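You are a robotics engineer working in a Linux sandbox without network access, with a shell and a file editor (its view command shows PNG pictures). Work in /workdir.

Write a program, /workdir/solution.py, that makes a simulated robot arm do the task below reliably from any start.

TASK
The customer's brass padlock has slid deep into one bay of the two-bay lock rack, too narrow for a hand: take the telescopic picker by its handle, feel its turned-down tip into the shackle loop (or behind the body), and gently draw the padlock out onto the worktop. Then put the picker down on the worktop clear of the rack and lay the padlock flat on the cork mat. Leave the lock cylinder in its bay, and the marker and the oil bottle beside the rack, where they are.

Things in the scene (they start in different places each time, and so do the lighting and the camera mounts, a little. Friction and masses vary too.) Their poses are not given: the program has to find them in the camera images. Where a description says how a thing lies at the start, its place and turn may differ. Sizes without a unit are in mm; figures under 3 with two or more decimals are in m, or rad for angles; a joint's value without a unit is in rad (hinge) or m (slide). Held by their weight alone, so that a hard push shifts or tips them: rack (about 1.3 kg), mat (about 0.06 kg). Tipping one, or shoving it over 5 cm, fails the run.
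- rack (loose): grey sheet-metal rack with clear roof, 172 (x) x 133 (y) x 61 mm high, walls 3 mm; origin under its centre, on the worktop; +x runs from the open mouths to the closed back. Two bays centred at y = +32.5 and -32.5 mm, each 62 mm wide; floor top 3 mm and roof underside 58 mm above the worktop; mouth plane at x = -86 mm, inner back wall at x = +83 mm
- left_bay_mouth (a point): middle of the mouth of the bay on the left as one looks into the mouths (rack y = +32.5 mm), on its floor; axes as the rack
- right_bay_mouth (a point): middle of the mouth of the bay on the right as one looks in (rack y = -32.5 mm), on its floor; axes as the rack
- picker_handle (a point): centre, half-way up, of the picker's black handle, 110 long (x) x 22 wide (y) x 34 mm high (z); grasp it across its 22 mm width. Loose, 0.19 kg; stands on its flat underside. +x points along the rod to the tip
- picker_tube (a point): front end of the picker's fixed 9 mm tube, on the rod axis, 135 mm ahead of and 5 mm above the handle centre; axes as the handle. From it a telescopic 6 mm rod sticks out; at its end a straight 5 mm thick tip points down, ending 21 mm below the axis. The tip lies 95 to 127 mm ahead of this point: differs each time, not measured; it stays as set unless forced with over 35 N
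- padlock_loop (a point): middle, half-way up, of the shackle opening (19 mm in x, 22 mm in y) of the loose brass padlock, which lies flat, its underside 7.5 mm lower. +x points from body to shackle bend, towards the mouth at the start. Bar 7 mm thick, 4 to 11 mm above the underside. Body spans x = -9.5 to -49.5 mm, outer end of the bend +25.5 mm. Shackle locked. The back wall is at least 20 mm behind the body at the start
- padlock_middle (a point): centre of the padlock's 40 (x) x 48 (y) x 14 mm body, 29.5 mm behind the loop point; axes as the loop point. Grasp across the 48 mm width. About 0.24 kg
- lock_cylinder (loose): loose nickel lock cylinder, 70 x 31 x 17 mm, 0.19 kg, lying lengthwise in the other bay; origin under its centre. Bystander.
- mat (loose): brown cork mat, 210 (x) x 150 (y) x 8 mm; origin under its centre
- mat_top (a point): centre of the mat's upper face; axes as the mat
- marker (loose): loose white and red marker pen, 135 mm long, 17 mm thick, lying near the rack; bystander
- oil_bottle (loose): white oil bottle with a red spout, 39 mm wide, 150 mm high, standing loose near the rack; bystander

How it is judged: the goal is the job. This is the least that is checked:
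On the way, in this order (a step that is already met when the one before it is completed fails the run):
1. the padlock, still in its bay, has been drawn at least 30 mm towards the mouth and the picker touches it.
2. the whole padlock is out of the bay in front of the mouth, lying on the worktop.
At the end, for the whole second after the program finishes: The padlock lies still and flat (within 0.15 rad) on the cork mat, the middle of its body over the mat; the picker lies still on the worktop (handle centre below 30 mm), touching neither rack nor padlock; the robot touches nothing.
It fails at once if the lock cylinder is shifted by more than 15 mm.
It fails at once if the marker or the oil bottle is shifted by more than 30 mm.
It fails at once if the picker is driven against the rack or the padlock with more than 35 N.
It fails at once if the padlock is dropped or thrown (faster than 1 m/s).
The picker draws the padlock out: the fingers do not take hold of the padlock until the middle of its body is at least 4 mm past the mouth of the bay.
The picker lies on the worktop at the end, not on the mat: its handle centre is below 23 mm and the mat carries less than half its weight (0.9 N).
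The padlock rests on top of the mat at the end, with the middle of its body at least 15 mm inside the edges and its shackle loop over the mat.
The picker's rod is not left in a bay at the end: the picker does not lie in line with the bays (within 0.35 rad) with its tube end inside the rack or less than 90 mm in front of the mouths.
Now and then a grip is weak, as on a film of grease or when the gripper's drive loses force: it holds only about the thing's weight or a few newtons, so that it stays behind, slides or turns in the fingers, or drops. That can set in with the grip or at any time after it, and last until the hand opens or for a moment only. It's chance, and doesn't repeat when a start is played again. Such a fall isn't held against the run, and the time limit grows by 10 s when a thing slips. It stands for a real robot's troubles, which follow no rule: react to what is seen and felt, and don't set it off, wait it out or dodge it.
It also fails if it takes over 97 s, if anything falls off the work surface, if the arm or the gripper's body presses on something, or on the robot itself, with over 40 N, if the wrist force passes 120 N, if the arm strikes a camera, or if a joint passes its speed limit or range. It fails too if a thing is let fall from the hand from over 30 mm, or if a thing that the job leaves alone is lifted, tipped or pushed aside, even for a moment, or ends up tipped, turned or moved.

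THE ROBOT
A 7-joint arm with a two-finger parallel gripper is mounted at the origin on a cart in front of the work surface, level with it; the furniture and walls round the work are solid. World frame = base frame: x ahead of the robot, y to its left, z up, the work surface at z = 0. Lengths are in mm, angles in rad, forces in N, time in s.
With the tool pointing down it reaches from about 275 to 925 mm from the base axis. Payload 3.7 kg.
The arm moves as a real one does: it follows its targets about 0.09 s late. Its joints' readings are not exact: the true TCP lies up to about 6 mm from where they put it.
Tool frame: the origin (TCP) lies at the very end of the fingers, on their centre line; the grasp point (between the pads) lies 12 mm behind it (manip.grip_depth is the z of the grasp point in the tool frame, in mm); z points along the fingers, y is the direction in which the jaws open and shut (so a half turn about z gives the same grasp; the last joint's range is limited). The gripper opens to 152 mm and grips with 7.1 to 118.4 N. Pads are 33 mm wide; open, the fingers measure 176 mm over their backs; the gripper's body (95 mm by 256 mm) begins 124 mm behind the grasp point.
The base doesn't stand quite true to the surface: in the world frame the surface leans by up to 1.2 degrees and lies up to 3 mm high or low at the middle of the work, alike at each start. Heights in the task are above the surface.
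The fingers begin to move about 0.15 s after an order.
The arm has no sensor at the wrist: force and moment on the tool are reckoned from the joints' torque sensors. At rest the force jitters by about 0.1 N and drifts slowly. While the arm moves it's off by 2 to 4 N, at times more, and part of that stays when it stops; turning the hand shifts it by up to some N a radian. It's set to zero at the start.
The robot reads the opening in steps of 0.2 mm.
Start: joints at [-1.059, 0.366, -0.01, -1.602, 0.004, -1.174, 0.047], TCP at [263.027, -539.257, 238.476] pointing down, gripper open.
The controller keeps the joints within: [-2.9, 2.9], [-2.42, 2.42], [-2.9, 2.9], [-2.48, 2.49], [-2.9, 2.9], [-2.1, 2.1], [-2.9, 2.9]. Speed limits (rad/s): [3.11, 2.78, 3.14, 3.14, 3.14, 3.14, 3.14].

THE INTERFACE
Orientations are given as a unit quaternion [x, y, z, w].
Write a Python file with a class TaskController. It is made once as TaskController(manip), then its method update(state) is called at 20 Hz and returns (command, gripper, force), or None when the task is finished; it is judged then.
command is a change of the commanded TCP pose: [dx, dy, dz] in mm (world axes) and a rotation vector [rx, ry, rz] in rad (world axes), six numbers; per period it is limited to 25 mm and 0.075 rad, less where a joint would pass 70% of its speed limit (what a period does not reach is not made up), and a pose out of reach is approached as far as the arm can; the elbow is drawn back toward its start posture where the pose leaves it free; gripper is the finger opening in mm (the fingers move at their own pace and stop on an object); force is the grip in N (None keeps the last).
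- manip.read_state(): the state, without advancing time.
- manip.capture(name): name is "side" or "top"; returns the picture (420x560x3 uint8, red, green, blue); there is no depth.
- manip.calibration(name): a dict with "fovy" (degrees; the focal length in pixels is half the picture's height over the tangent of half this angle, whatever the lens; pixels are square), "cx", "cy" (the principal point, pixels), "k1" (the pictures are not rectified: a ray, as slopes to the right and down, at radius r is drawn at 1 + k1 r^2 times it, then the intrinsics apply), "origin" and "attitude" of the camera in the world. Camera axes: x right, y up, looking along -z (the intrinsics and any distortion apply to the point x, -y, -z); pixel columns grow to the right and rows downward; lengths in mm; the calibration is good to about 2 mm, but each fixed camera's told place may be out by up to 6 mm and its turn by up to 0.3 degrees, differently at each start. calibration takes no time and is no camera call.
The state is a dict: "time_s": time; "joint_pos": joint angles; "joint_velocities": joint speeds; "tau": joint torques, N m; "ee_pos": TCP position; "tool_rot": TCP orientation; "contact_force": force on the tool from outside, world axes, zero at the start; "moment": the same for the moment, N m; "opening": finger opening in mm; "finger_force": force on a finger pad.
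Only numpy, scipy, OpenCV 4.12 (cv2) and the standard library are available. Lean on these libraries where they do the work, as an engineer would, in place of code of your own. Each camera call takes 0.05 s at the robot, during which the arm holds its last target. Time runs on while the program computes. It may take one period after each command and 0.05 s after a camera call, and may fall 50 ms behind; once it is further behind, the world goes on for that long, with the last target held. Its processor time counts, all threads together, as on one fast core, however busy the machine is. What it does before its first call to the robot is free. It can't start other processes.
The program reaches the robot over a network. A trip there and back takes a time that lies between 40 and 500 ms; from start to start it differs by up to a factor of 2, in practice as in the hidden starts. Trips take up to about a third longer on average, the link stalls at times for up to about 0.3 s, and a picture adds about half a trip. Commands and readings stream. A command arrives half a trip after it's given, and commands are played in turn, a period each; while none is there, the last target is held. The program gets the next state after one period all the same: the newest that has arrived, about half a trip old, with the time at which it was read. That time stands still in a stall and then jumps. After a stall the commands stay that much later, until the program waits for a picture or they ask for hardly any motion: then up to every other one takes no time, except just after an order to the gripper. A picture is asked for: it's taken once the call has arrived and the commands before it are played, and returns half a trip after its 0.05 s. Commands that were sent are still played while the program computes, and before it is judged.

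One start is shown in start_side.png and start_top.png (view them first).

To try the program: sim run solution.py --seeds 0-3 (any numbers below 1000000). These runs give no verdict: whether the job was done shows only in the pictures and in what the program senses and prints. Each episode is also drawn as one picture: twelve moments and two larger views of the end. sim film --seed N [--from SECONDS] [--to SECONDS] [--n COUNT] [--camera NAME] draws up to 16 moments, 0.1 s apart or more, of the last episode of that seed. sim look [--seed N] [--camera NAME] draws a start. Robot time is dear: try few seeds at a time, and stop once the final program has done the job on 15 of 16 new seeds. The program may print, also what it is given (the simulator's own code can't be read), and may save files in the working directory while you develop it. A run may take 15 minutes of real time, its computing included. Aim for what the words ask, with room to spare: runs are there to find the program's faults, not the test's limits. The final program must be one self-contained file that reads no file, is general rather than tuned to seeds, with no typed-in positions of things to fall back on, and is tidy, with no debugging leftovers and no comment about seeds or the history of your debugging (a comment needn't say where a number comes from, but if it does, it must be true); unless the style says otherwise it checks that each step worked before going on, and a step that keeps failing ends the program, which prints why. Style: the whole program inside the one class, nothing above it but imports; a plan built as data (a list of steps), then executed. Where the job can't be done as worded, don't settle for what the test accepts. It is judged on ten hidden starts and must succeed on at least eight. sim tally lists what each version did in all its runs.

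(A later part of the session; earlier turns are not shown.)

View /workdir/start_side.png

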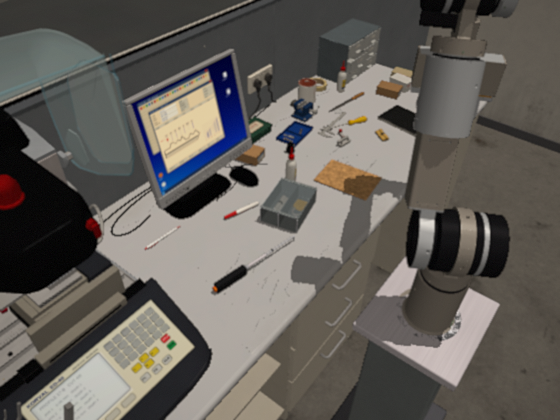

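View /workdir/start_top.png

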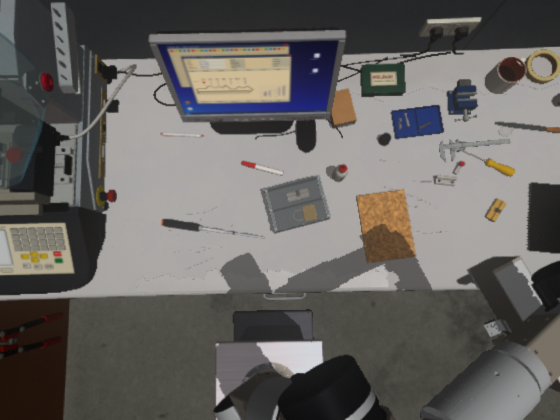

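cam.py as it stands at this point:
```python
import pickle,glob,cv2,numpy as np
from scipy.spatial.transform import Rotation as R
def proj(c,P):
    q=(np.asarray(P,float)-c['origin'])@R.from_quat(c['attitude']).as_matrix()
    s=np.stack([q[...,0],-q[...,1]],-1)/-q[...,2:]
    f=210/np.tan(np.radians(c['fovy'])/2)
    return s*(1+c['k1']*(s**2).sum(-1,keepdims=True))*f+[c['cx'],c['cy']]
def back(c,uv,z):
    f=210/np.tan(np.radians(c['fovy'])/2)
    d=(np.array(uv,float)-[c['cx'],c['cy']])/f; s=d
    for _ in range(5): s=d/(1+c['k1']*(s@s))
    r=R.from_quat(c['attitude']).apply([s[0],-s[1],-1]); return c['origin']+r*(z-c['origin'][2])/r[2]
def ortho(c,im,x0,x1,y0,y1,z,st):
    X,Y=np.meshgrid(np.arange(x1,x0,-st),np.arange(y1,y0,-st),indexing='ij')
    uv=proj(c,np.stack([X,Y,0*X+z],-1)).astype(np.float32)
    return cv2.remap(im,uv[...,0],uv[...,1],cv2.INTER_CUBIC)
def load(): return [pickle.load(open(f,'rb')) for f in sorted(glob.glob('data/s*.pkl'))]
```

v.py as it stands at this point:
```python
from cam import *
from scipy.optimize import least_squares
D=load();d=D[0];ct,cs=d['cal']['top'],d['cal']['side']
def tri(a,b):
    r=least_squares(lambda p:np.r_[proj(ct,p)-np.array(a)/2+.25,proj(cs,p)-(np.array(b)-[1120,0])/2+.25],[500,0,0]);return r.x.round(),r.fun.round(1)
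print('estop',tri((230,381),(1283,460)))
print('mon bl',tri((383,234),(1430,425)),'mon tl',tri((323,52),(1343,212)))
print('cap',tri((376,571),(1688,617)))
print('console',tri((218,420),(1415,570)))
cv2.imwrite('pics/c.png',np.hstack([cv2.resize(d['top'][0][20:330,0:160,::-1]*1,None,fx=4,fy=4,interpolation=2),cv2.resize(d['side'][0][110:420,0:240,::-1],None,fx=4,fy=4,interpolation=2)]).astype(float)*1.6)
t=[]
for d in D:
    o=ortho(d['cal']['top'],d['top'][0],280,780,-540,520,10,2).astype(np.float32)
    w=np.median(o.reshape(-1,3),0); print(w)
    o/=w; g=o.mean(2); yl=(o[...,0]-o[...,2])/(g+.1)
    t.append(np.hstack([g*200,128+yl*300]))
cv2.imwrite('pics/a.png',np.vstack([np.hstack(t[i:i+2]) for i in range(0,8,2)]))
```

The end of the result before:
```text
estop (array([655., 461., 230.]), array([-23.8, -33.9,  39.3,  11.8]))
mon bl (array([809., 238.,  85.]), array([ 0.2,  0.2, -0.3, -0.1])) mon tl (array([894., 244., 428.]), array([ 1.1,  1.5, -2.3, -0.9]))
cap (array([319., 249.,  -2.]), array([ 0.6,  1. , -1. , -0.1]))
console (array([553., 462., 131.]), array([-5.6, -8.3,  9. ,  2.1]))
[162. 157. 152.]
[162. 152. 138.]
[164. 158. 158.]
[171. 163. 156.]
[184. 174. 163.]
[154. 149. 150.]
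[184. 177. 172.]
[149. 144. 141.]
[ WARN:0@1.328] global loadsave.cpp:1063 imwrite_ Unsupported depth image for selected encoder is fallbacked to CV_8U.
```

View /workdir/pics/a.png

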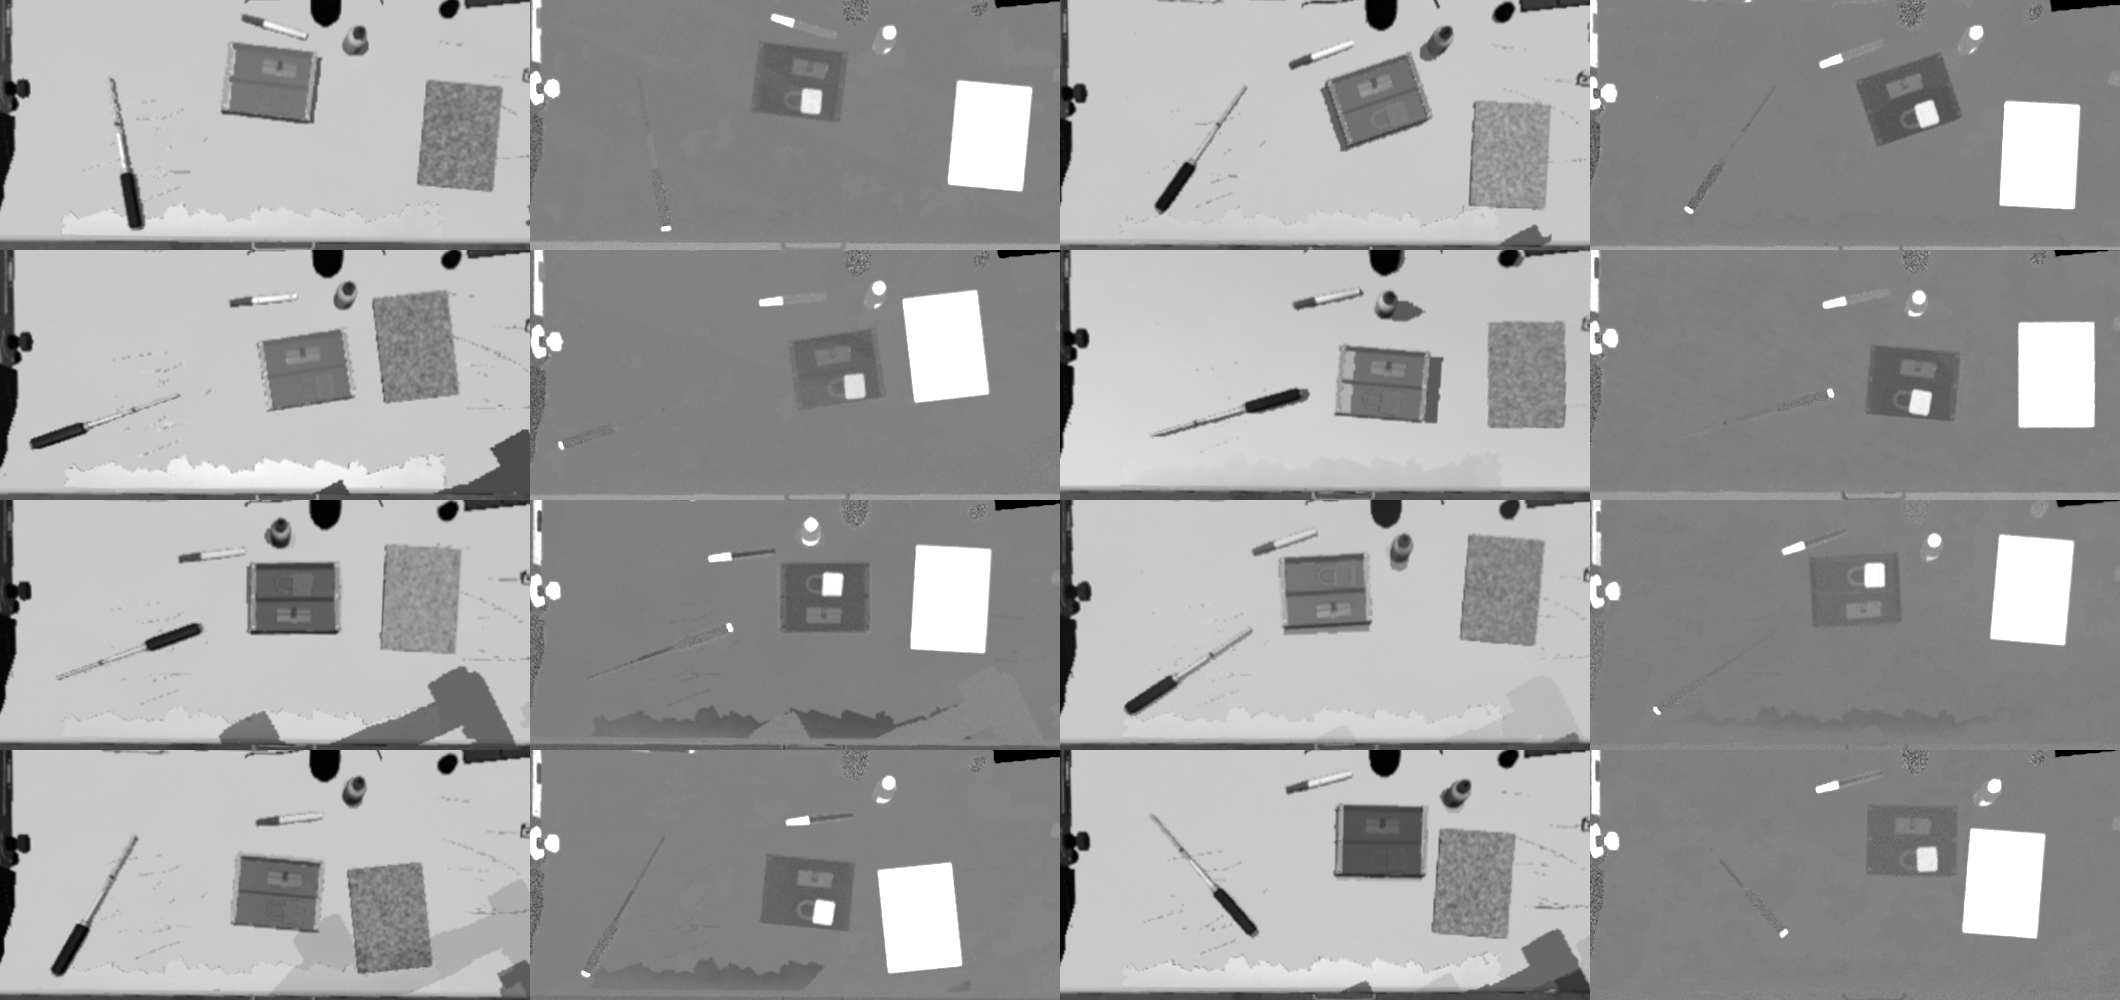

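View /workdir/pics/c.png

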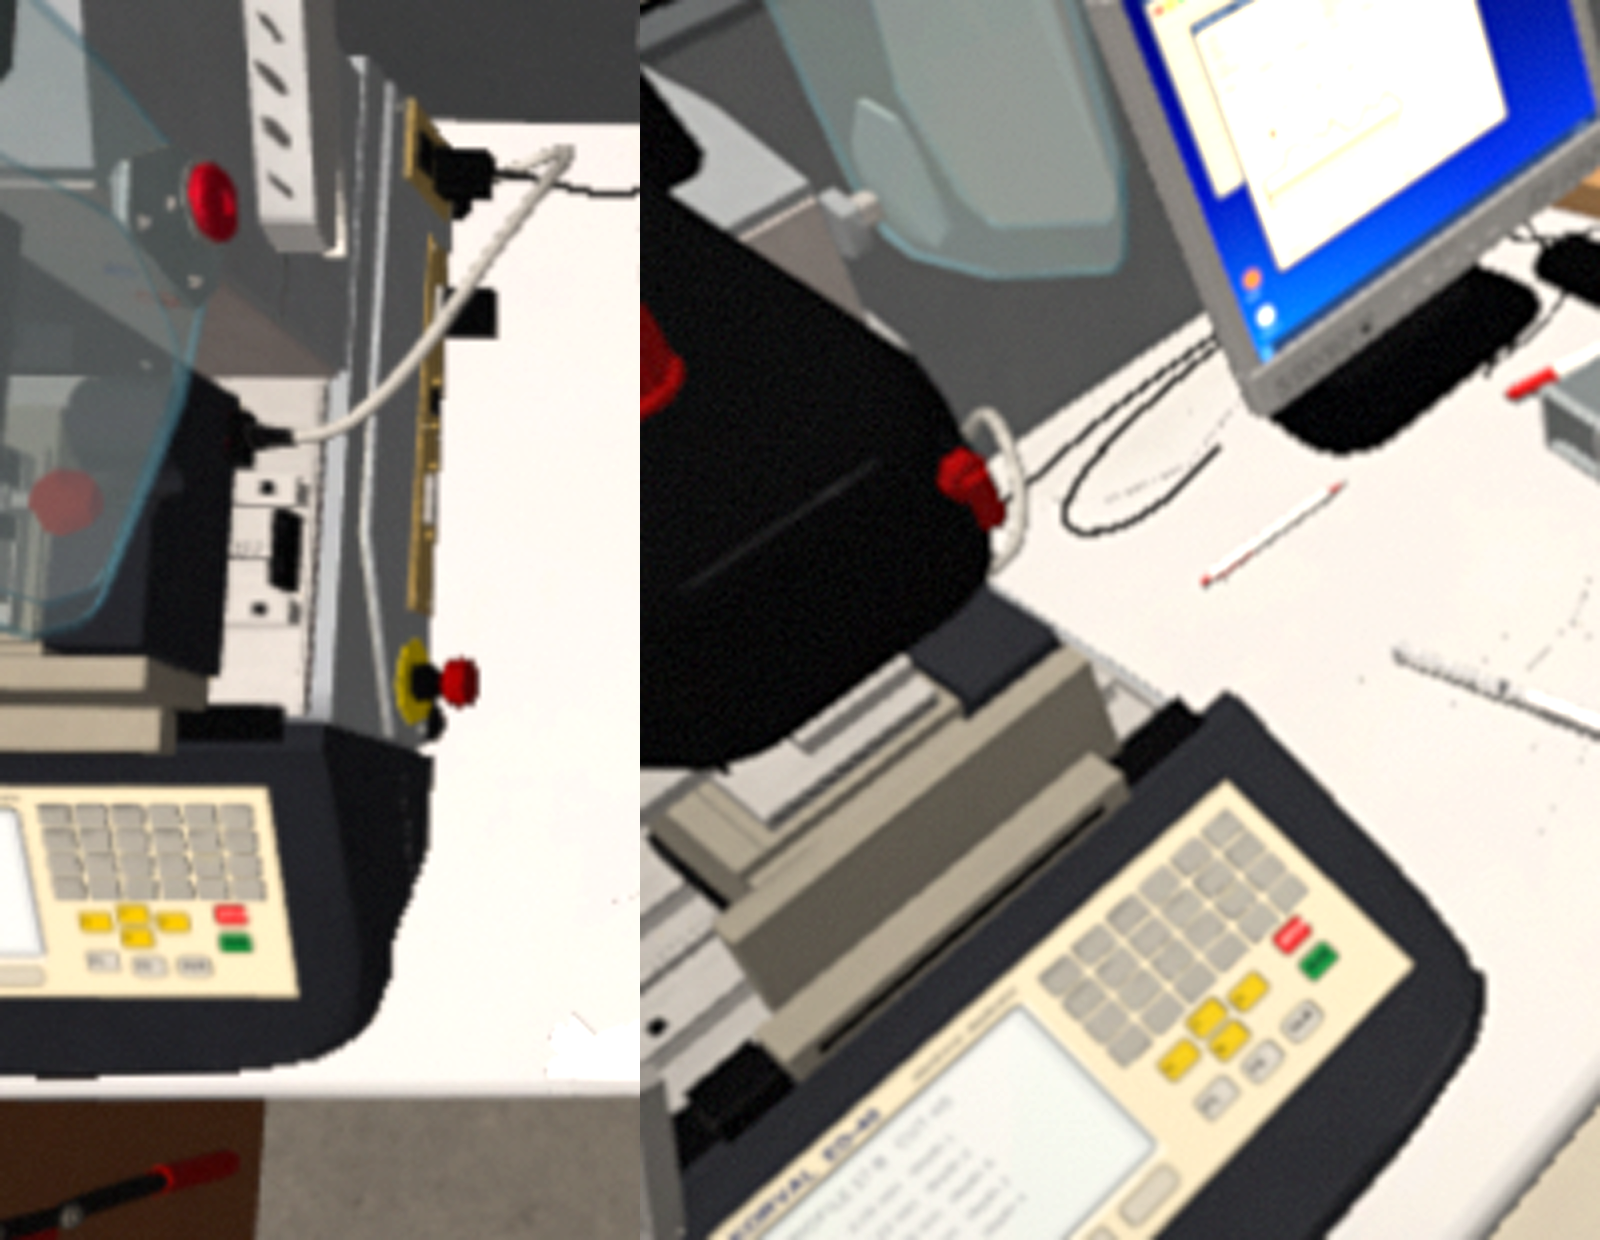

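```bash
cd /workdir; cat > vis.py <<'E'
import cv2
import numpy as np
from scipy import ndimage, optimize
from scipy.spatial.transform import Rotation

class V:
    REGION = (290.0, 790.0, -560.0, 540.0)
    def __init__(s,cal): s.cameras=cal
    @staticmethod
    def _axes(yaw):
        return np.array([[np.cos(yaw), np.sin(yaw)], [-np.sin(yaw), np.cos(yaw)]])

    def _project(self, camera, points):
        cal = self.cameras[camera]
        local = (points - cal["origin"]) @ Rotation.from_quat(cal["attitude"]).as_matrix()
        slope = local[..., :2] * [1, -1] / -local[..., 2:]
        focal = 210 / np.tan(np.radians(cal["fovy"]) / 2)
        bend = 1 + cal["k1"] * (slope ** 2).sum(-1, keepdims=True)
        return slope * bend * focal + [cal["cx"], cal["cy"]]

    def _patch(self, picture, origin, yaw, xs, ys, z):
        local = np.stack(np.meshgrid(xs, ys, indexing="ij"), -1)
        flat = origin + local @ self._axes(yaw)
        pixels = self._project("top", np.dstack([flat, np.full(flat.shape[:2], z)]))
        return cv2.remap(picture, pixels.astype(np.float32), None, cv2.INTER_LINEAR, borderMode=cv2.BORDER_REPLICATE)

    def _overview(self, picture, z):
        x0, x1, y0, y1 = self.REGION
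        return self._patch(picture, np.zeros(2), 0.0, np.arange(x0, x1, 2.0), np.arange(y0, y1, 2.0), z)

    def _features(self, raw):
        rgb = raw.astype(np.float32)
        rgb /= np.median(self._overview(rgb, 0.0)[::4, ::4].reshape(-1, 3), axis=0)
        red, green, blue = cv2.split(rgb)
        grey = (red + green + blue) / 3
        return cv2.merge([grey, (red - blue) / (grey + 0.1), (green - blue) / (grey + 0.1)])

    def _blobs(self, mask):
        mask = cv2.morphologyEx(mask.astype(np.uint8), cv2.MORPH_OPEN, np.ones((3, 3), np.uint8))
        for contour in cv2.findContours(mask, cv2.RETR_EXTERNAL, cv2.CHAIN_APPROX_SIMPLE)[0]:
            points = contour[:, 0, ::-1] * 2.0 + [self.REGION[0], self.REGION[2]]
            centre, (a, b), angle = cv2.minAreaRect(points.astype(np.float32))
            yield np.array(centre), np.radians(angle + (90 if b > a else 0)), max(a, b) + 2, min(a, b) + 2

    def _best_blob(self, mask, length, width, tolerance):
        blobs = [(abs(b[2] - length) + abs(b[3] - width), b) for b in self._blobs(mask)]
        return [b for e, b in sorted(blobs, key=lambda i: i[0]) if e < tolerance]

    def mat(self, pic):
        return self._best_blob(self._overview(pic, 8.0)[..., 1] > 0.35, 210, 150, 50)

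    def brass(self, pic):
        _, warm, yellow = cv2.split(self._overview(pic, 15.0))
        return self._best_blob((warm > 0.22) & (yellow > 0.45 * warm), 48, 40, 24)

    def rack(self, pic, near):
        best = (-np.inf,)
        grid = np.arange(-170, 170.1, 2.0)
        roof = self._patch(pic, near, 0.0, grid, grid, 61.0)
        grey = np.log(roof[..., 0].clip(0.2, 1.0))
        blue = roof[..., 1].clip(-0.08, 0.0) * 6
        u, v = np.meshgrid(np.arange(-100, 100.1, 2), np.arange(-84, 84.1, 2), indexing="ij")
        lean = (self.cameras["top"]["origin"][:2] - near) * 61 / self.cameras["top"]["origin"][2]
        def edge(d): return (d * np.exp(-d * d / 18)).astype(np.float32)
        def trial(yaw):
            shift = self._axes(yaw) @ lean
            du = np.abs(u - shift[0] / 2) - 86 - abs(shift[0]) / 2
            dv = np.abs(v - shift[1] / 2) - 66.5 - abs(shift[1]) / 2
            outline = edge(np.maximum(du, dv))
            mid = (v - shift[1] / 2) / 3
            marks = edge(np.abs(u) - 77) * (np.abs(v) < 60) + (edge(dv) + 1.5 * (mid ** 2 - 1) * np.exp(-mid ** 2 / 2)) * (np.abs(u) < 72)
            turn = cv2.getRotationMatrix2D((85, 85), -np.degrees(yaw), 1)
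            score = sum(cv2.matchTemplate(cv2.warpAffine(a, turn, a.shape, borderMode=cv2.BORDER_REPLICATE), t.astype(np.float32), cv2.TM_CCORR)
                        for a, t in ((blue, outline), (grey, marks)))
            i, j = np.unravel_index(score.argmax(), score.shape)
            return score[i, j], yaw, np.array([i * 2.0 - 70, j * 2.0 - 86])
        best = max((trial(y) for y in np.arange(0, np.pi, 0.06)), key=lambda t: t[0])
        score, yaw, off = max((trial(y) for y in best[1] + np.arange(-0.05, 0.051, 0.01)), key=lambda t: t[0])
        centre = near + off @ self._axes(yaw)
        return centre, yaw + (np.pi if off[0] > 0 else 0), score

    def padlock(self, pic, near, yaw, z):
        grid = np.arange(-66, 66.1, 2.0)
        seen = self._patch(pic, near, 0.0, grid, grid, z)[..., 2].ravel()
        points = np.stack(np.meshgrid(grid, grid, indexing="ij"), -1).reshape(-1, 2)
        u, v = self._axes(yaw) @ points.T
        keep = (u > -32) & (u < 62) & (abs(v) < 34)
        points, seen = points[keep], seen[keep]
        def misfit(p):
            u, v = self._axes(p[2]) @ (points - p[:2]).T
            a, b = abs(u) - 16, abs(v) - 20
            body = np.hypot(a.clip(0), b.clip(0)) + np.maximum(a, b).clip(max=0) - 4
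            bar = np.abs(np.hypot((u - 37).clip(0), v) - 14.5)
            body = 1 / (1 + np.exp(body / 1.2))
            model = np.c_[np.ones_like(u), body, np.exp(-bar ** 2 / 14) * (u > 0) * (1 - body)]
            c=np.linalg.lstsq(model, seen, rcond=None)[0]; self.c=c
            return model @ c - seen
        fit = optimize.least_squares(misfit, [0, 0, yaw], x_scale=[1, 1, 0.03], max_nfev=15)
        return near + fit.x[:2], fit.x[2], self.c, fit.fun.std()

    def picker(self, pic):
        grey, warm, _ = cv2.split(self._overview(pic, 28.0))
        out=[]
        for centre, yaw, l, w in self._best_blob(grey < 0.3, 110, 24, 30):
            ends = [self._patch(pic, centre, yaw + t, np.arange(50, 68, 2.0), np.arange(-6, 7, 2.0), 24.0)[..., 1].mean() for t in (np.pi, 0)]
            out.append((centre, yaw + np.pi * np.argmin(ends), l, w, ends))
        return out
E
cat > v.py <<'E'
from cam import *
from vis import V
import time
np.set_printoptions(precision=3,suppress=True)
t=[]
for d in load():
    v=V(d['cal']); t0=time.time(); pic=v._features(d['top'][0])
    m=v.mat(pic); b=v.brass(pic); r=v.rack(pic,b[0][0]); p=v.padlock(pic,b[0][0],r[1]+np.pi,15.); k=v.picker(pic)
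    print(time.time()-t0,'\n mat',m,'\n brass',b,'\n rack',r,'\n pad',p,v._axes(r[1])@(p[0]-r[0]),p[1]-r[1]-np.pi,'\n picker',k)
    im=cv2.resize(d['top'][0][...,::-1],None,fx=5,fy=5,interpolation=2)
    def box(c,y,x0,x1,h,z):
        P=c+np.array([[x0,-h],[x1,-h],[x1,h],[x0,h]])@v._axes(y)
        cv2.polylines(im,[((v._project('top',np.c_[P,[z]*4])+.5)*5-.5).round().astype(np.int32)],True,(0,255,0))
    box(r[0],r[1],-86,86,66.5,61);box(p[0],p[1],-20,20,24,15);box(p[0],p[1],20,39,11,11);box(k[0][0],k[0][1],-55,55,11,28);box(k[0][0],k[0][1],55,246,6,22);box(m[0][0],m[0][1],-105,105,75,8)
    t.append(im[750:1400,600:1850])
cv2.imwrite('pics/a.png',np.vstack([np.hstack(t[i:i+2]) for i in range(0,8,2)]))
E
python3 v.py
```

View /workdir/pics/a.png

```text
0.9465525150299072 
 mat [(array([ 509.397, -399.315]), np.float64(3.049263255441727), 211.40057373046875, 152.24620056152344)] 
 brass [(array([577.188, -41.553]), np.float64(3.0648206435816427), 48.171295166015625, 39.5812873840332)] 
 rack (array([610.584, -17.705]), np.float64(4.581592653589793), np.float32(800.802)) 
 pad (array([577.441, -41.514]), np.float64(7.758645981644002), array([-0.032,  0.272,  0.028]), np.float64(0.013484981562803176)) [ 27.928 -29.755] 0.035460674464416364 
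 picker [(array([380.444, 254.115]), np.float64(3.3183015145578754), 110.21671295166016, 26.540372848510742, [np.float32(0.5692936), np.float32(-0.01483219)])]
0.766517162322998 
 mat [(array([ 470.699, -378.721]), np.float64(3.0890096031306147), 210.97390747070312, 152.84385681152344)] 
 brass [(array([ 552.7, -152.1]), np.float64(0.32175053946722293), 47.536800384521484, 40.57978820800781)] 
 rack (array([ 576.469, -116.504]), np.float64(5.0415926535897935), np.float32(953.03094)) 
 pad (array([ 552.467, -152.069]), np.float64(8.1633491234563), array([-0.066,  0.33 ,  0.049]), np.float64(0.017728374606071226)) [ 25.896 -34.21 ] -0.019836183723286993 
 picker [(array([406.953, 285.933]), np.float64(2.530866698716789), 110.46630859375, 24.938493728637695, [np.float32(-0.028721381), np.float32(0.57032865)])]
0.7371456623077393 
 mat [(array([ 588.369, -311.133]), np.float64(0.11710874722119476), 210.91213989257812, 152.25784301757812)] 
 brass [(array([ 508., -128.]), np.float64(3.141592653589793), 46.0, 38.0)] 
 rack (array([538.472, -90.698]), np.float64(4.8715926535897935), np.float32(779.62756)) 
 pad (array([ 507.672, -128.053]), np.float64(7.940868977238681), array([-0.037,  0.251,  0.028]), np.float64(0.011558704289217538)) [ 32.    -36.333] -0.07231632994090553 
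 picker [(array([408.2, 398.4]), np.float64(1.8925468662621194), 108.88497924804688, 22.871028900146484, [np.float32(-0.0006653898), np.float32(0.400548)])]
0.8576686382293701 
 mat [(array([ 532., -413.]), np.float64(0.0), 209.99996948242188, 151.99996948242188)] 
 brass [(array([ 475.784, -139.297]), np.float64(2.9764439091234722), 47.374122619628906, 40.14056396484375)] 
 rack (array([ 511.448, -120.113]), np.float64(4.631592653589793), np.float32(809.05444)) 
 pad (array([ 475.717, -139.303]), np.float64(7.681266635400509), array([-0.042,  0.298,  0.025]), np.float64(0.012403209355575588)) [ 22.011 -34.066] -0.09191867177907742 
 picker [(array([476.877,  93.244]), np.float64(4.983335793896043), 110.55636596679688, 24.696203231811523, [np.float32(0.6211706), np.float32(-0.011923231)])]
0.9519741535186768 
 mat [(array([ 583.062, -320.918]), np.float64(3.0845117903655797), 209.8323974609375, 151.92686462402344)] 
 brass [(array([611.241, -84.14 ]), np.float64(3.0791738834346796), 46.66285705566406, 40.549781799316406)] 
 rack (array([579.254, -68.115]), np.float64(4.711592653589793), np.float32(891.14746)) 
 pad (array([611.315, -83.935]), np.float64(7.793287687296965), array([-0.099,  0.36 ,  0.064]), np.float64(0.021032497626347763)) [15.795 32.074] -0.0598976198826211 
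 picker [(array([504.647, 172.588]), np.float64(5.055412917218493), 108.95497131347656, 23.794597625732422, [np.float32(0.552778), np.float32(-0.011332198)])]
0.9110875129699707 
 mat [(array([ 601.312, -363.574]), np.float64(3.0509327911290978), 211.31863403320312, 151.56503295898438)] 
 brass [(array([629., -49.]), np.float64(3.141592653589793), 48.0, 40.0)] 
 rack (array([593.074, -10.721]), np.float64(4.761592653589793), np.float32(794.2589)) 
 pad (array([629.607, -48.032]), np.float64(7.872812851820692), array([-0.031,  0.306,  0.036]), np.float64(0.012223453512252725)) [39.063 34.653] -0.030372455358894435 
 picker [(array([389.285, 335.185]), np.float64(2.1462210161544646), 108.0719223022461, 24.13043975830078, [np.float32(-0.011954118), np.float32(0.36137977)])]
0.8688969612121582 
 mat [(array([ 445.178, -259.238]), np.float64(0.10220670476889854), 209.7818145751953, 150.7070770263672)] 
 brass [(array([455.78 , -66.428]), np.float64(2.988943322541705), 48.52949905395508, 40.92664337158203)] 
 rack (array([491.24, -33.83]), np.float64(4.611592653589793), np.float32(1039.0204)) 
 pad (array([455.772, -66.426]), np.float64(7.699903691547963), array([-0.054,  0.349,  0.047]), np.float64(0.015572540142662886)) [ 36.    -32.008] -0.05328161563162315 
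 picker [(array([381.738, 375.292]), np.float64(2.622446483597025), 111.89476013183594, 27.303081512451172, [np.float32(-0.031746037), np.float32(0.38716763)])]
0.7841718196868896 
 mat [(array([ 514.565, -306.659]), np.float64(3.0648206435816427), 210.9212646484375, 151.71156311035156)] 
 brass [(array([ 562., -153.]), np.float64(3.141592653589793), 46.0, 40.0)] 
 rack (array([ 594.027, -119.025]), np.float64(4.711592653589793), np.float32(1023.09985)) 
 pad (array([ 561.577, -152.707]), np.float64(7.897643704173198), array([-0.04 ,  0.268,  0.029]), np.float64(0.010769601504100673)) [ 33.707 -32.423] 0.04445839699361187 
 picker [(array([457.431, 168.505]), np.float64(3.857336238150382), 110.20387268066406, 22.40715789794922, [np.float32(0.6382397), np.float32(-0.0076944227)])]
```

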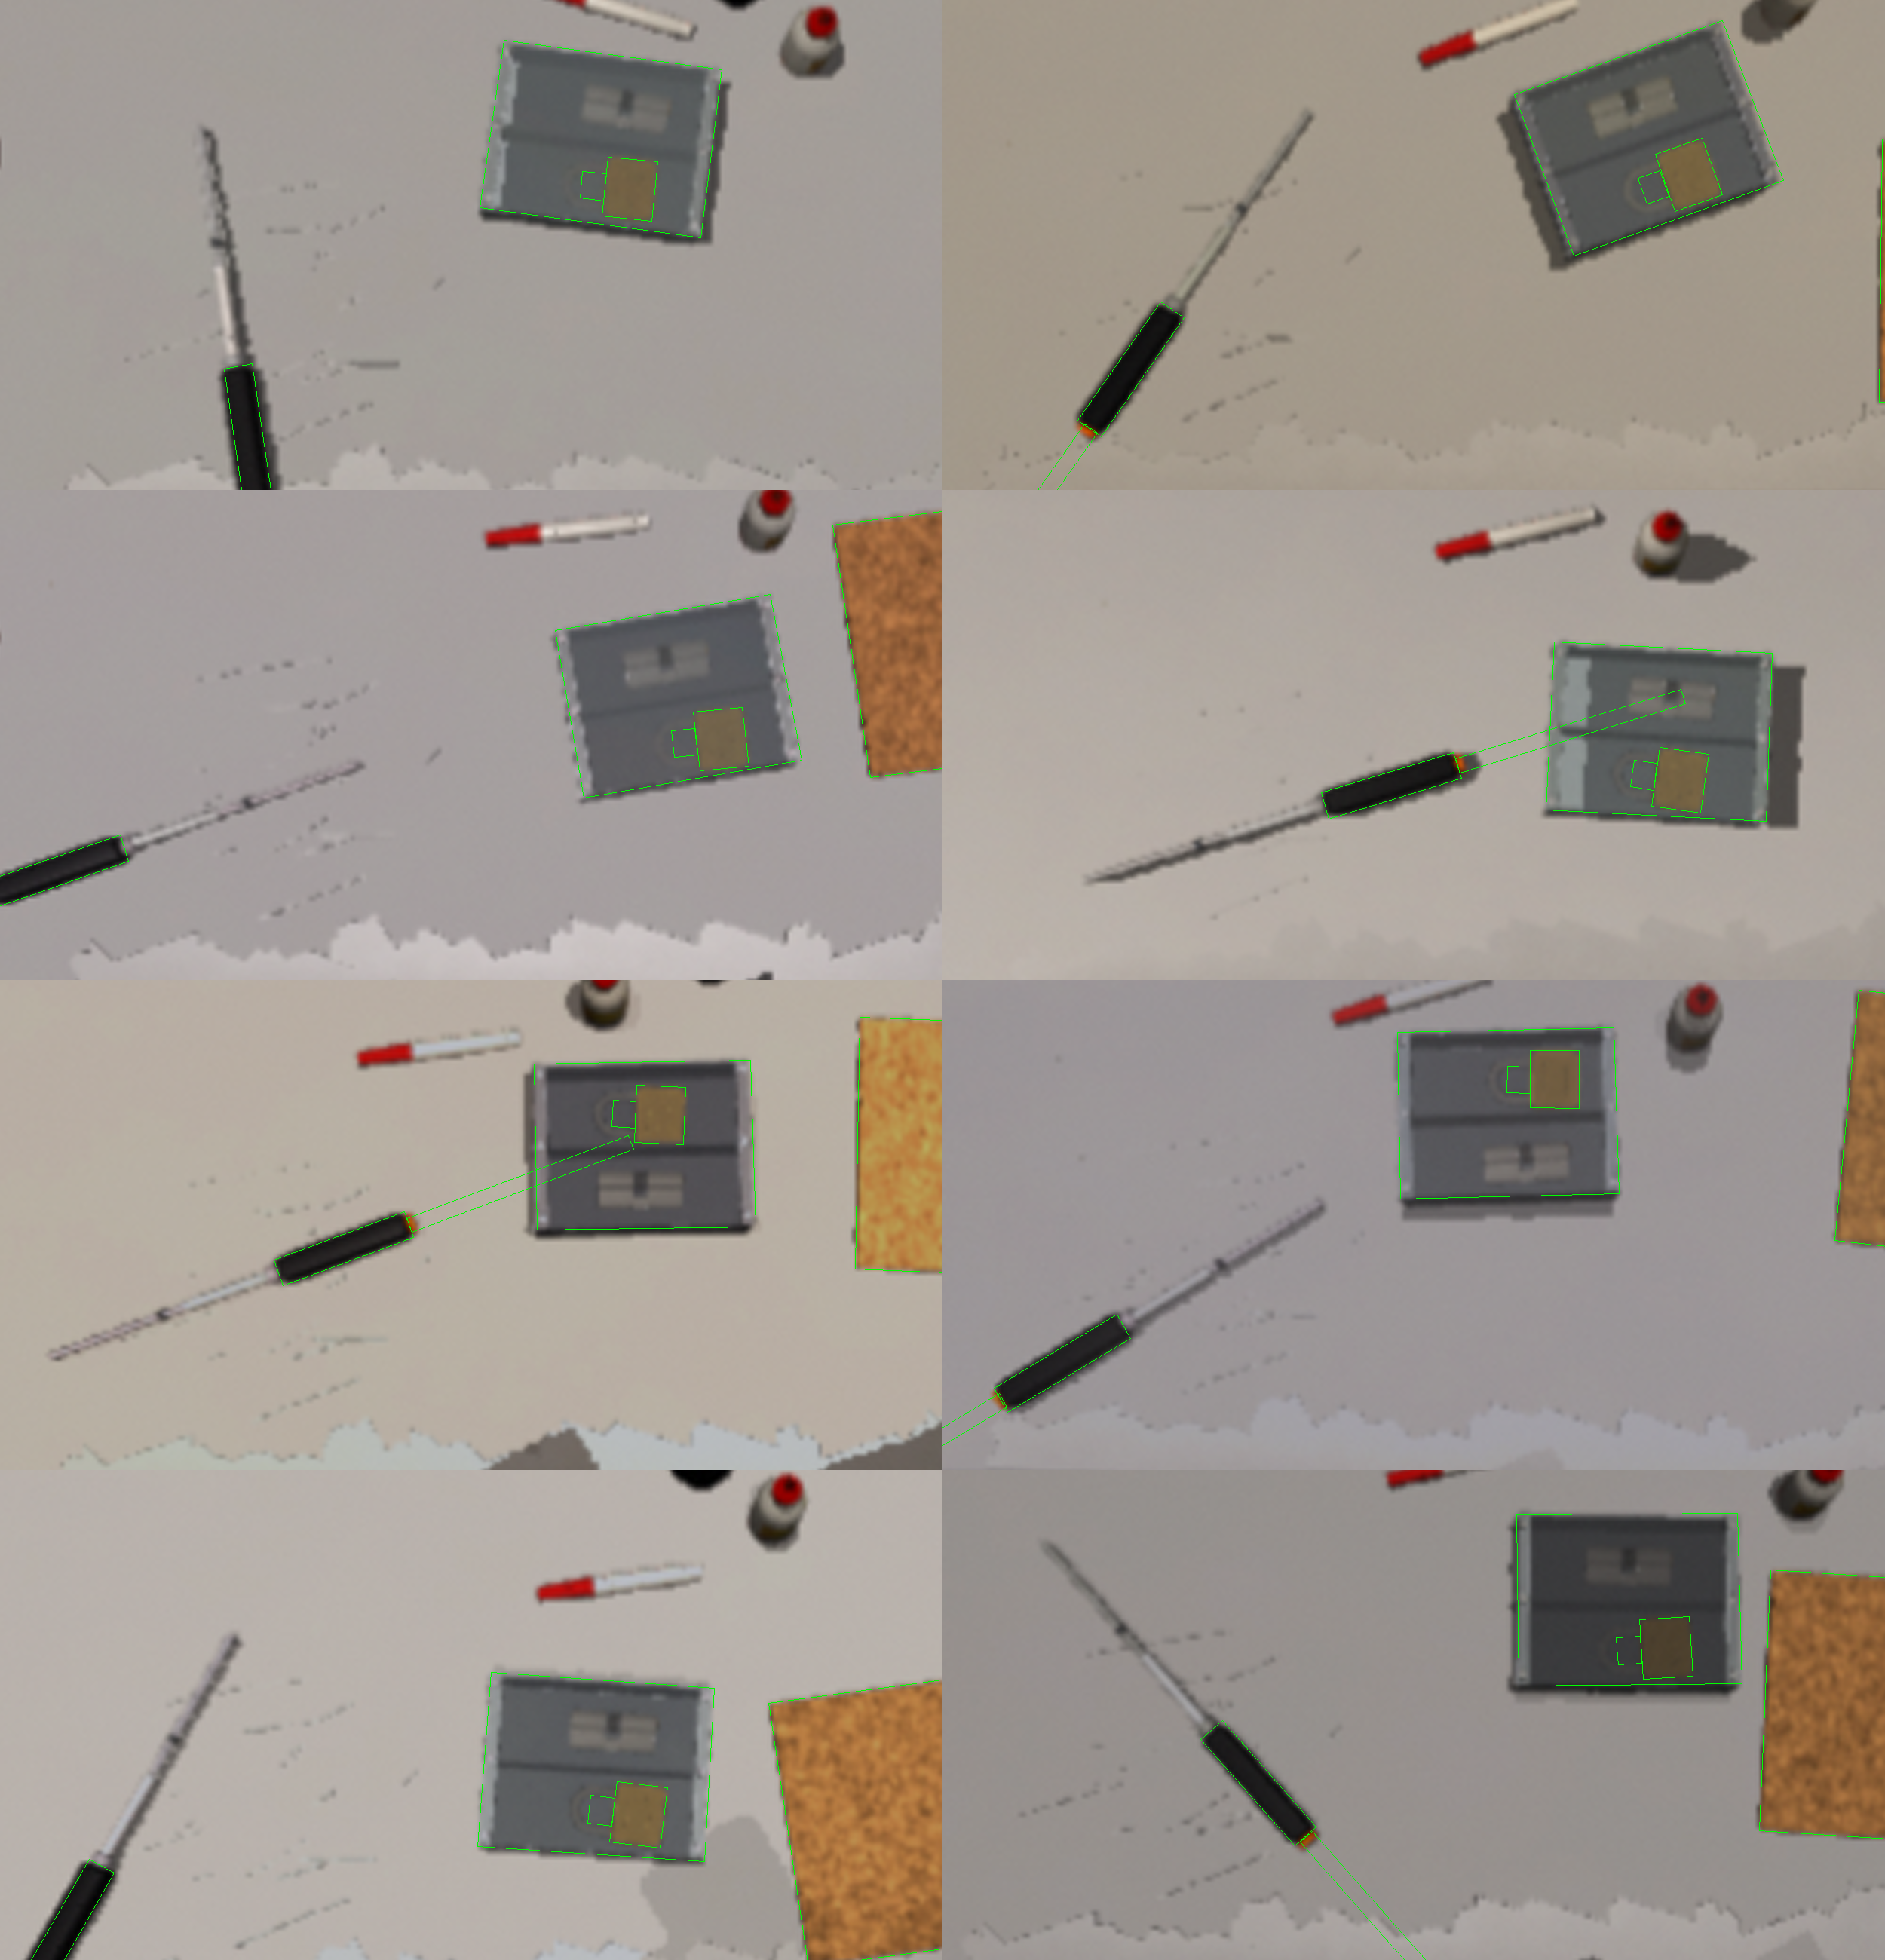

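```bash
cd /workdir; mkdir -p logs; sed -i 's/np.argmin(ends)/np.argmax(ends)/' vis.py; cp vis.py exp1.py; cat >> exp1.py <<'E'
import pickle
class TaskController(V):
    def __init__(s,m):
        cv2.setNumThreads(1)
        s.m=m; s.cameras={n:m.calibration(n) for n in('top','side')}; s.log=[]; s.pics=[]; s.run=s.main(); s.tag=''; s.open=70; s.force=40
    def update(s,st):
        s.st=st
        r=next(s.run,None)
        s.log.append(dict(st,q=s.q.copy(),tag=s.tag))
        if r is None: pickle.dump(dict(log=s.log,pics=s.pics,cal=s.cameras),open('/workdir/logs/e1_%d.pkl'%int(s.cameras['top']['origin'][0]*100),'wb'))
        return r
    def rot(s,q): return Rotation.from_euler('xyz',[np.pi,q[4],q[3]])
    def step(s,q):
        r=s.rot(q); d=np.r_[q[:3]-s.q[:3],(r*s.r.inv()).as_rotvec()]; s.q=np.array(q,float); s.r=r
        return d,s.open,s.force
    def path(s,f,T):
        n=max(2,int(np.ceil(T*20)))
        for i in range(1,n+1):
            u=i/n; yield s.step(f(u*u*(3-2*u)))
    def move(s,q,v=250,w=.8):
        a=s.q.copy(); q=np.array(q,float); d=np.linalg.norm(q[:3]-a[:3])
        yield from s.path(lambda u:a+(q-a)*u,max(1.5*d/v,1.5*abs(q[3]-a[3])/w,np.sqrt(6*d/1200),.3))
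    def wait(s,T):
        for _ in range(int(T*20)): yield s.step(s.q)
    def snap(s):
        s.pics.append((s.tag,s.q.copy(),s.m.capture('top'),s.m.capture('side'))); return s._features(s.pics[-1][2])
    def touch(s,v,lim,test):
        yield from s.wait(.5)
        for _ in range(4): yield s.step(s.q-[0,0,v/20,0,0])
        f0=s.st['contact_force'].copy(); m0=s.st['moment'].copy()
        while s.q[2]>lim and not test(s.st['contact_force']-f0,s.st['moment']-m0): yield s.step(s.q-[0,0,v/20,0,0])
        z=s.st['ee_pos'][2]; print(s.tag,z,s.q[2]); yield from s.wait(.6)
        for _ in range(16): yield s.step(s.q+[0,0,v/20,0,0])
        return z
    def main(s):
        s.r=Rotation.from_quat(s.st['tool_rot']); s.q=np.r_[s.st['ee_pos'],s.r.as_euler('xyz')[2],0]
        pic=s.snap(); b=s.brass(pic); rc,ry,_=s.rack(pic,b[0][0]); p=s.padlock(pic,b[0][0],ry+np.pi,15.); k=s.picker(pic)[0]
        wrap=lambda a:(a+np.pi)%(2*np.pi)-np.pi
        ry=wrap(ry); turn=wrap(ry-k[1]); az=np.arctan2(k[0][1],k[0][0])
        yaw=min([wrap(k[1])+n*np.pi for n in range(-2,3)],key=lambda y:max(abs(az-y),abs(.4-y-turn)))
        sg=np.sign(np.cos(yaw-k[1])); e=lambda a:np.array([np.cos(a),np.sin(a)])
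        g=k[0]+15*e(k[1]); print(k,yaw,turn,sg)
        a=s.q.copy(); pa=np.array([np.hypot(*a[:2]),np.arctan2(a[1],a[0]),a[2],a[3]]); pb=np.array([np.hypot(*g),np.arctan2(g[1],g[0]),120,yaw])
        def f(u):
            p=pa+(pb-pa)*u; return np.r_[p[0]*e(p[1]),pa[2]+(pb[2]-pa[2])*u**3,p[3],0]
        s.tag='go'; yield from s.path(f,3.5)
        yield from s.move([*g,18,yaw,0]); s.tag='ftouch'
        z0=yield from s.touch(6,-15,lambda f,m:f[2]>5)
        s.tag='grasp'; yield from s.move([*g,z0+7,yaw,0]); s.open=0; s.force=80; yield from s.wait(1.5); s.snap()
        s.tag='lift'; yield from s.move([*g,z0+25,yaw,0]); yield from s.wait(.6)
        bay=np.sign((s._axes(ry)@(p[0]-rc))[1]); mouth=rc+np.array([-86,32.5*bay])@s._axes(ry)
        mid=g+80*e(k[1]); mid2=mouth-(35+231-80)*e(ry)
        s.tag='turn'
        yield from s.path(lambda u:np.r_[mid+(mid2-mid)*u-80*e(k[1]+turn*u),z0+25,yaw+turn*u,0],max(2,abs(turn)*1.6))
        s.tag='pitch'; yield from s.move(s.q+[0,0,4,0,.05*sg]); yield from s.wait(.5); s.snap()
        s.tag='ttouch'; lat=np.r_[e(ry+np.pi/2),0]
        z1=yield from s.touch(6,z0-5,lambda f,m:m@lat<-.5)
        s.tag='up'; yield from s.move([*s.q[:2],z1+21,*s.q[3:]]); yield from s.wait(.4); s.snap()
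        loop=p[0]+29.5*e(p[1]); s.tag='in'
        yield from s.move([*(loop-(231+15)*e(ry)),z1+21,*s.q[3:]],80); yield from s.wait(.5); s.snap()
        s.tag='in2'; yield from s.move(s.q+[*(15*e(ry)),0,0,0],80); yield from s.wait(.5); s.snap()
        s.tag='ltouch'; z2=yield from s.touch(6,z1-5,lambda f,m:m@lat<-.5); s.snap()
        s.tag='pull'; yield from s.move([*s.q[:2],z2+1.5,*s.q[3:]])
        yield from s.move([*(mouth-(231+75)*e(ry)),*s.q[2:]],50); yield from s.wait(.5); s.snap()
E
sim run exp1.py --seeds 0-2; ls logs pics
```

```text
seed 0: ran (40.47 s, 0.66 s of it while the program computed)
  peaks (forces smoothed over 0.04 s; joint_speed as a share of its limit): {'wrist_N': 34.97, 'joint_speed': 0.25}
  printed:
    (array([380.44378662, 254.11499023]), np.float64(0.1767088609680822), 110.21671295166016, 26.540372848510742, [np.float32(0.5692936), np.float32(-0.01483219)]) 0.17670886096808225 -1.8783015145578759 1.0
    ftouch -4.794482719615058 -6.600000000000017
    ttouch 11.834169252876766 9.505517280384908
    ltouch 16.554080986267213 13.634169252876724
seed 1: ran (40.07 s, 0.85 s of it while the program computed)
  peaks (forces smoothed over 0.04 s; joint_speed as a share of its limit): {'wrist_N': 31.13, 'joint_speed': 0.2}
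  printed:
    (array([406.95300293, 285.93286133]), np.float64(5.672459352306582), 110.46630859375, 24.938493728637695, [np.float32(-0.028721381), np.float32(0.57032865)]) -0.6107259548730042 -0.6308666987167886 1.0
    ftouch -5.259079504714399 -7.200000000000017
    ttouch 13.22599179831731 11.14092049528557
    ltouch 18.393389759693868 16.225991798317292
seed 2: ran (41.87 s, 0.7 s of it while the program computed)
  peaks (forces smoothed over 0.04 s; joint_speed as a share of its limit): {'wrist_N': 35.24, 'joint_speed': 0.23}
  printed:
    (array([476.87680054,  93.24354553]), np.float64(1.84174314030625), 110.55636596679688, 24.696203231811523, [np.float32(0.6211706), np.float32(-0.011923231)]) -1.2998495132835428 2.789849513283543 -1.0
    ftouch -2.7292214111583872 -4.8000000000000185
    ttouch 18.72554690679665 16.67077858884159
    ltouch 23.8170129899474 20.525546906796695
seed 0 drawn, picture: /workdir/pics/film_11_0.png
seed 1 drawn, picture: /workdir/pics/film_11_1.png
seed 2 drawn, picture: /workdir/pics/film_11_2.png
3 run
logs:
e1_37602.pkl
e1_38970.pkl
e1_38993.pkl

pics:
a.png
b.png
c.png
film_11_0.png
film_11_1.png
film_11_2.png
look_1.png
sides.png
tops.png
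```

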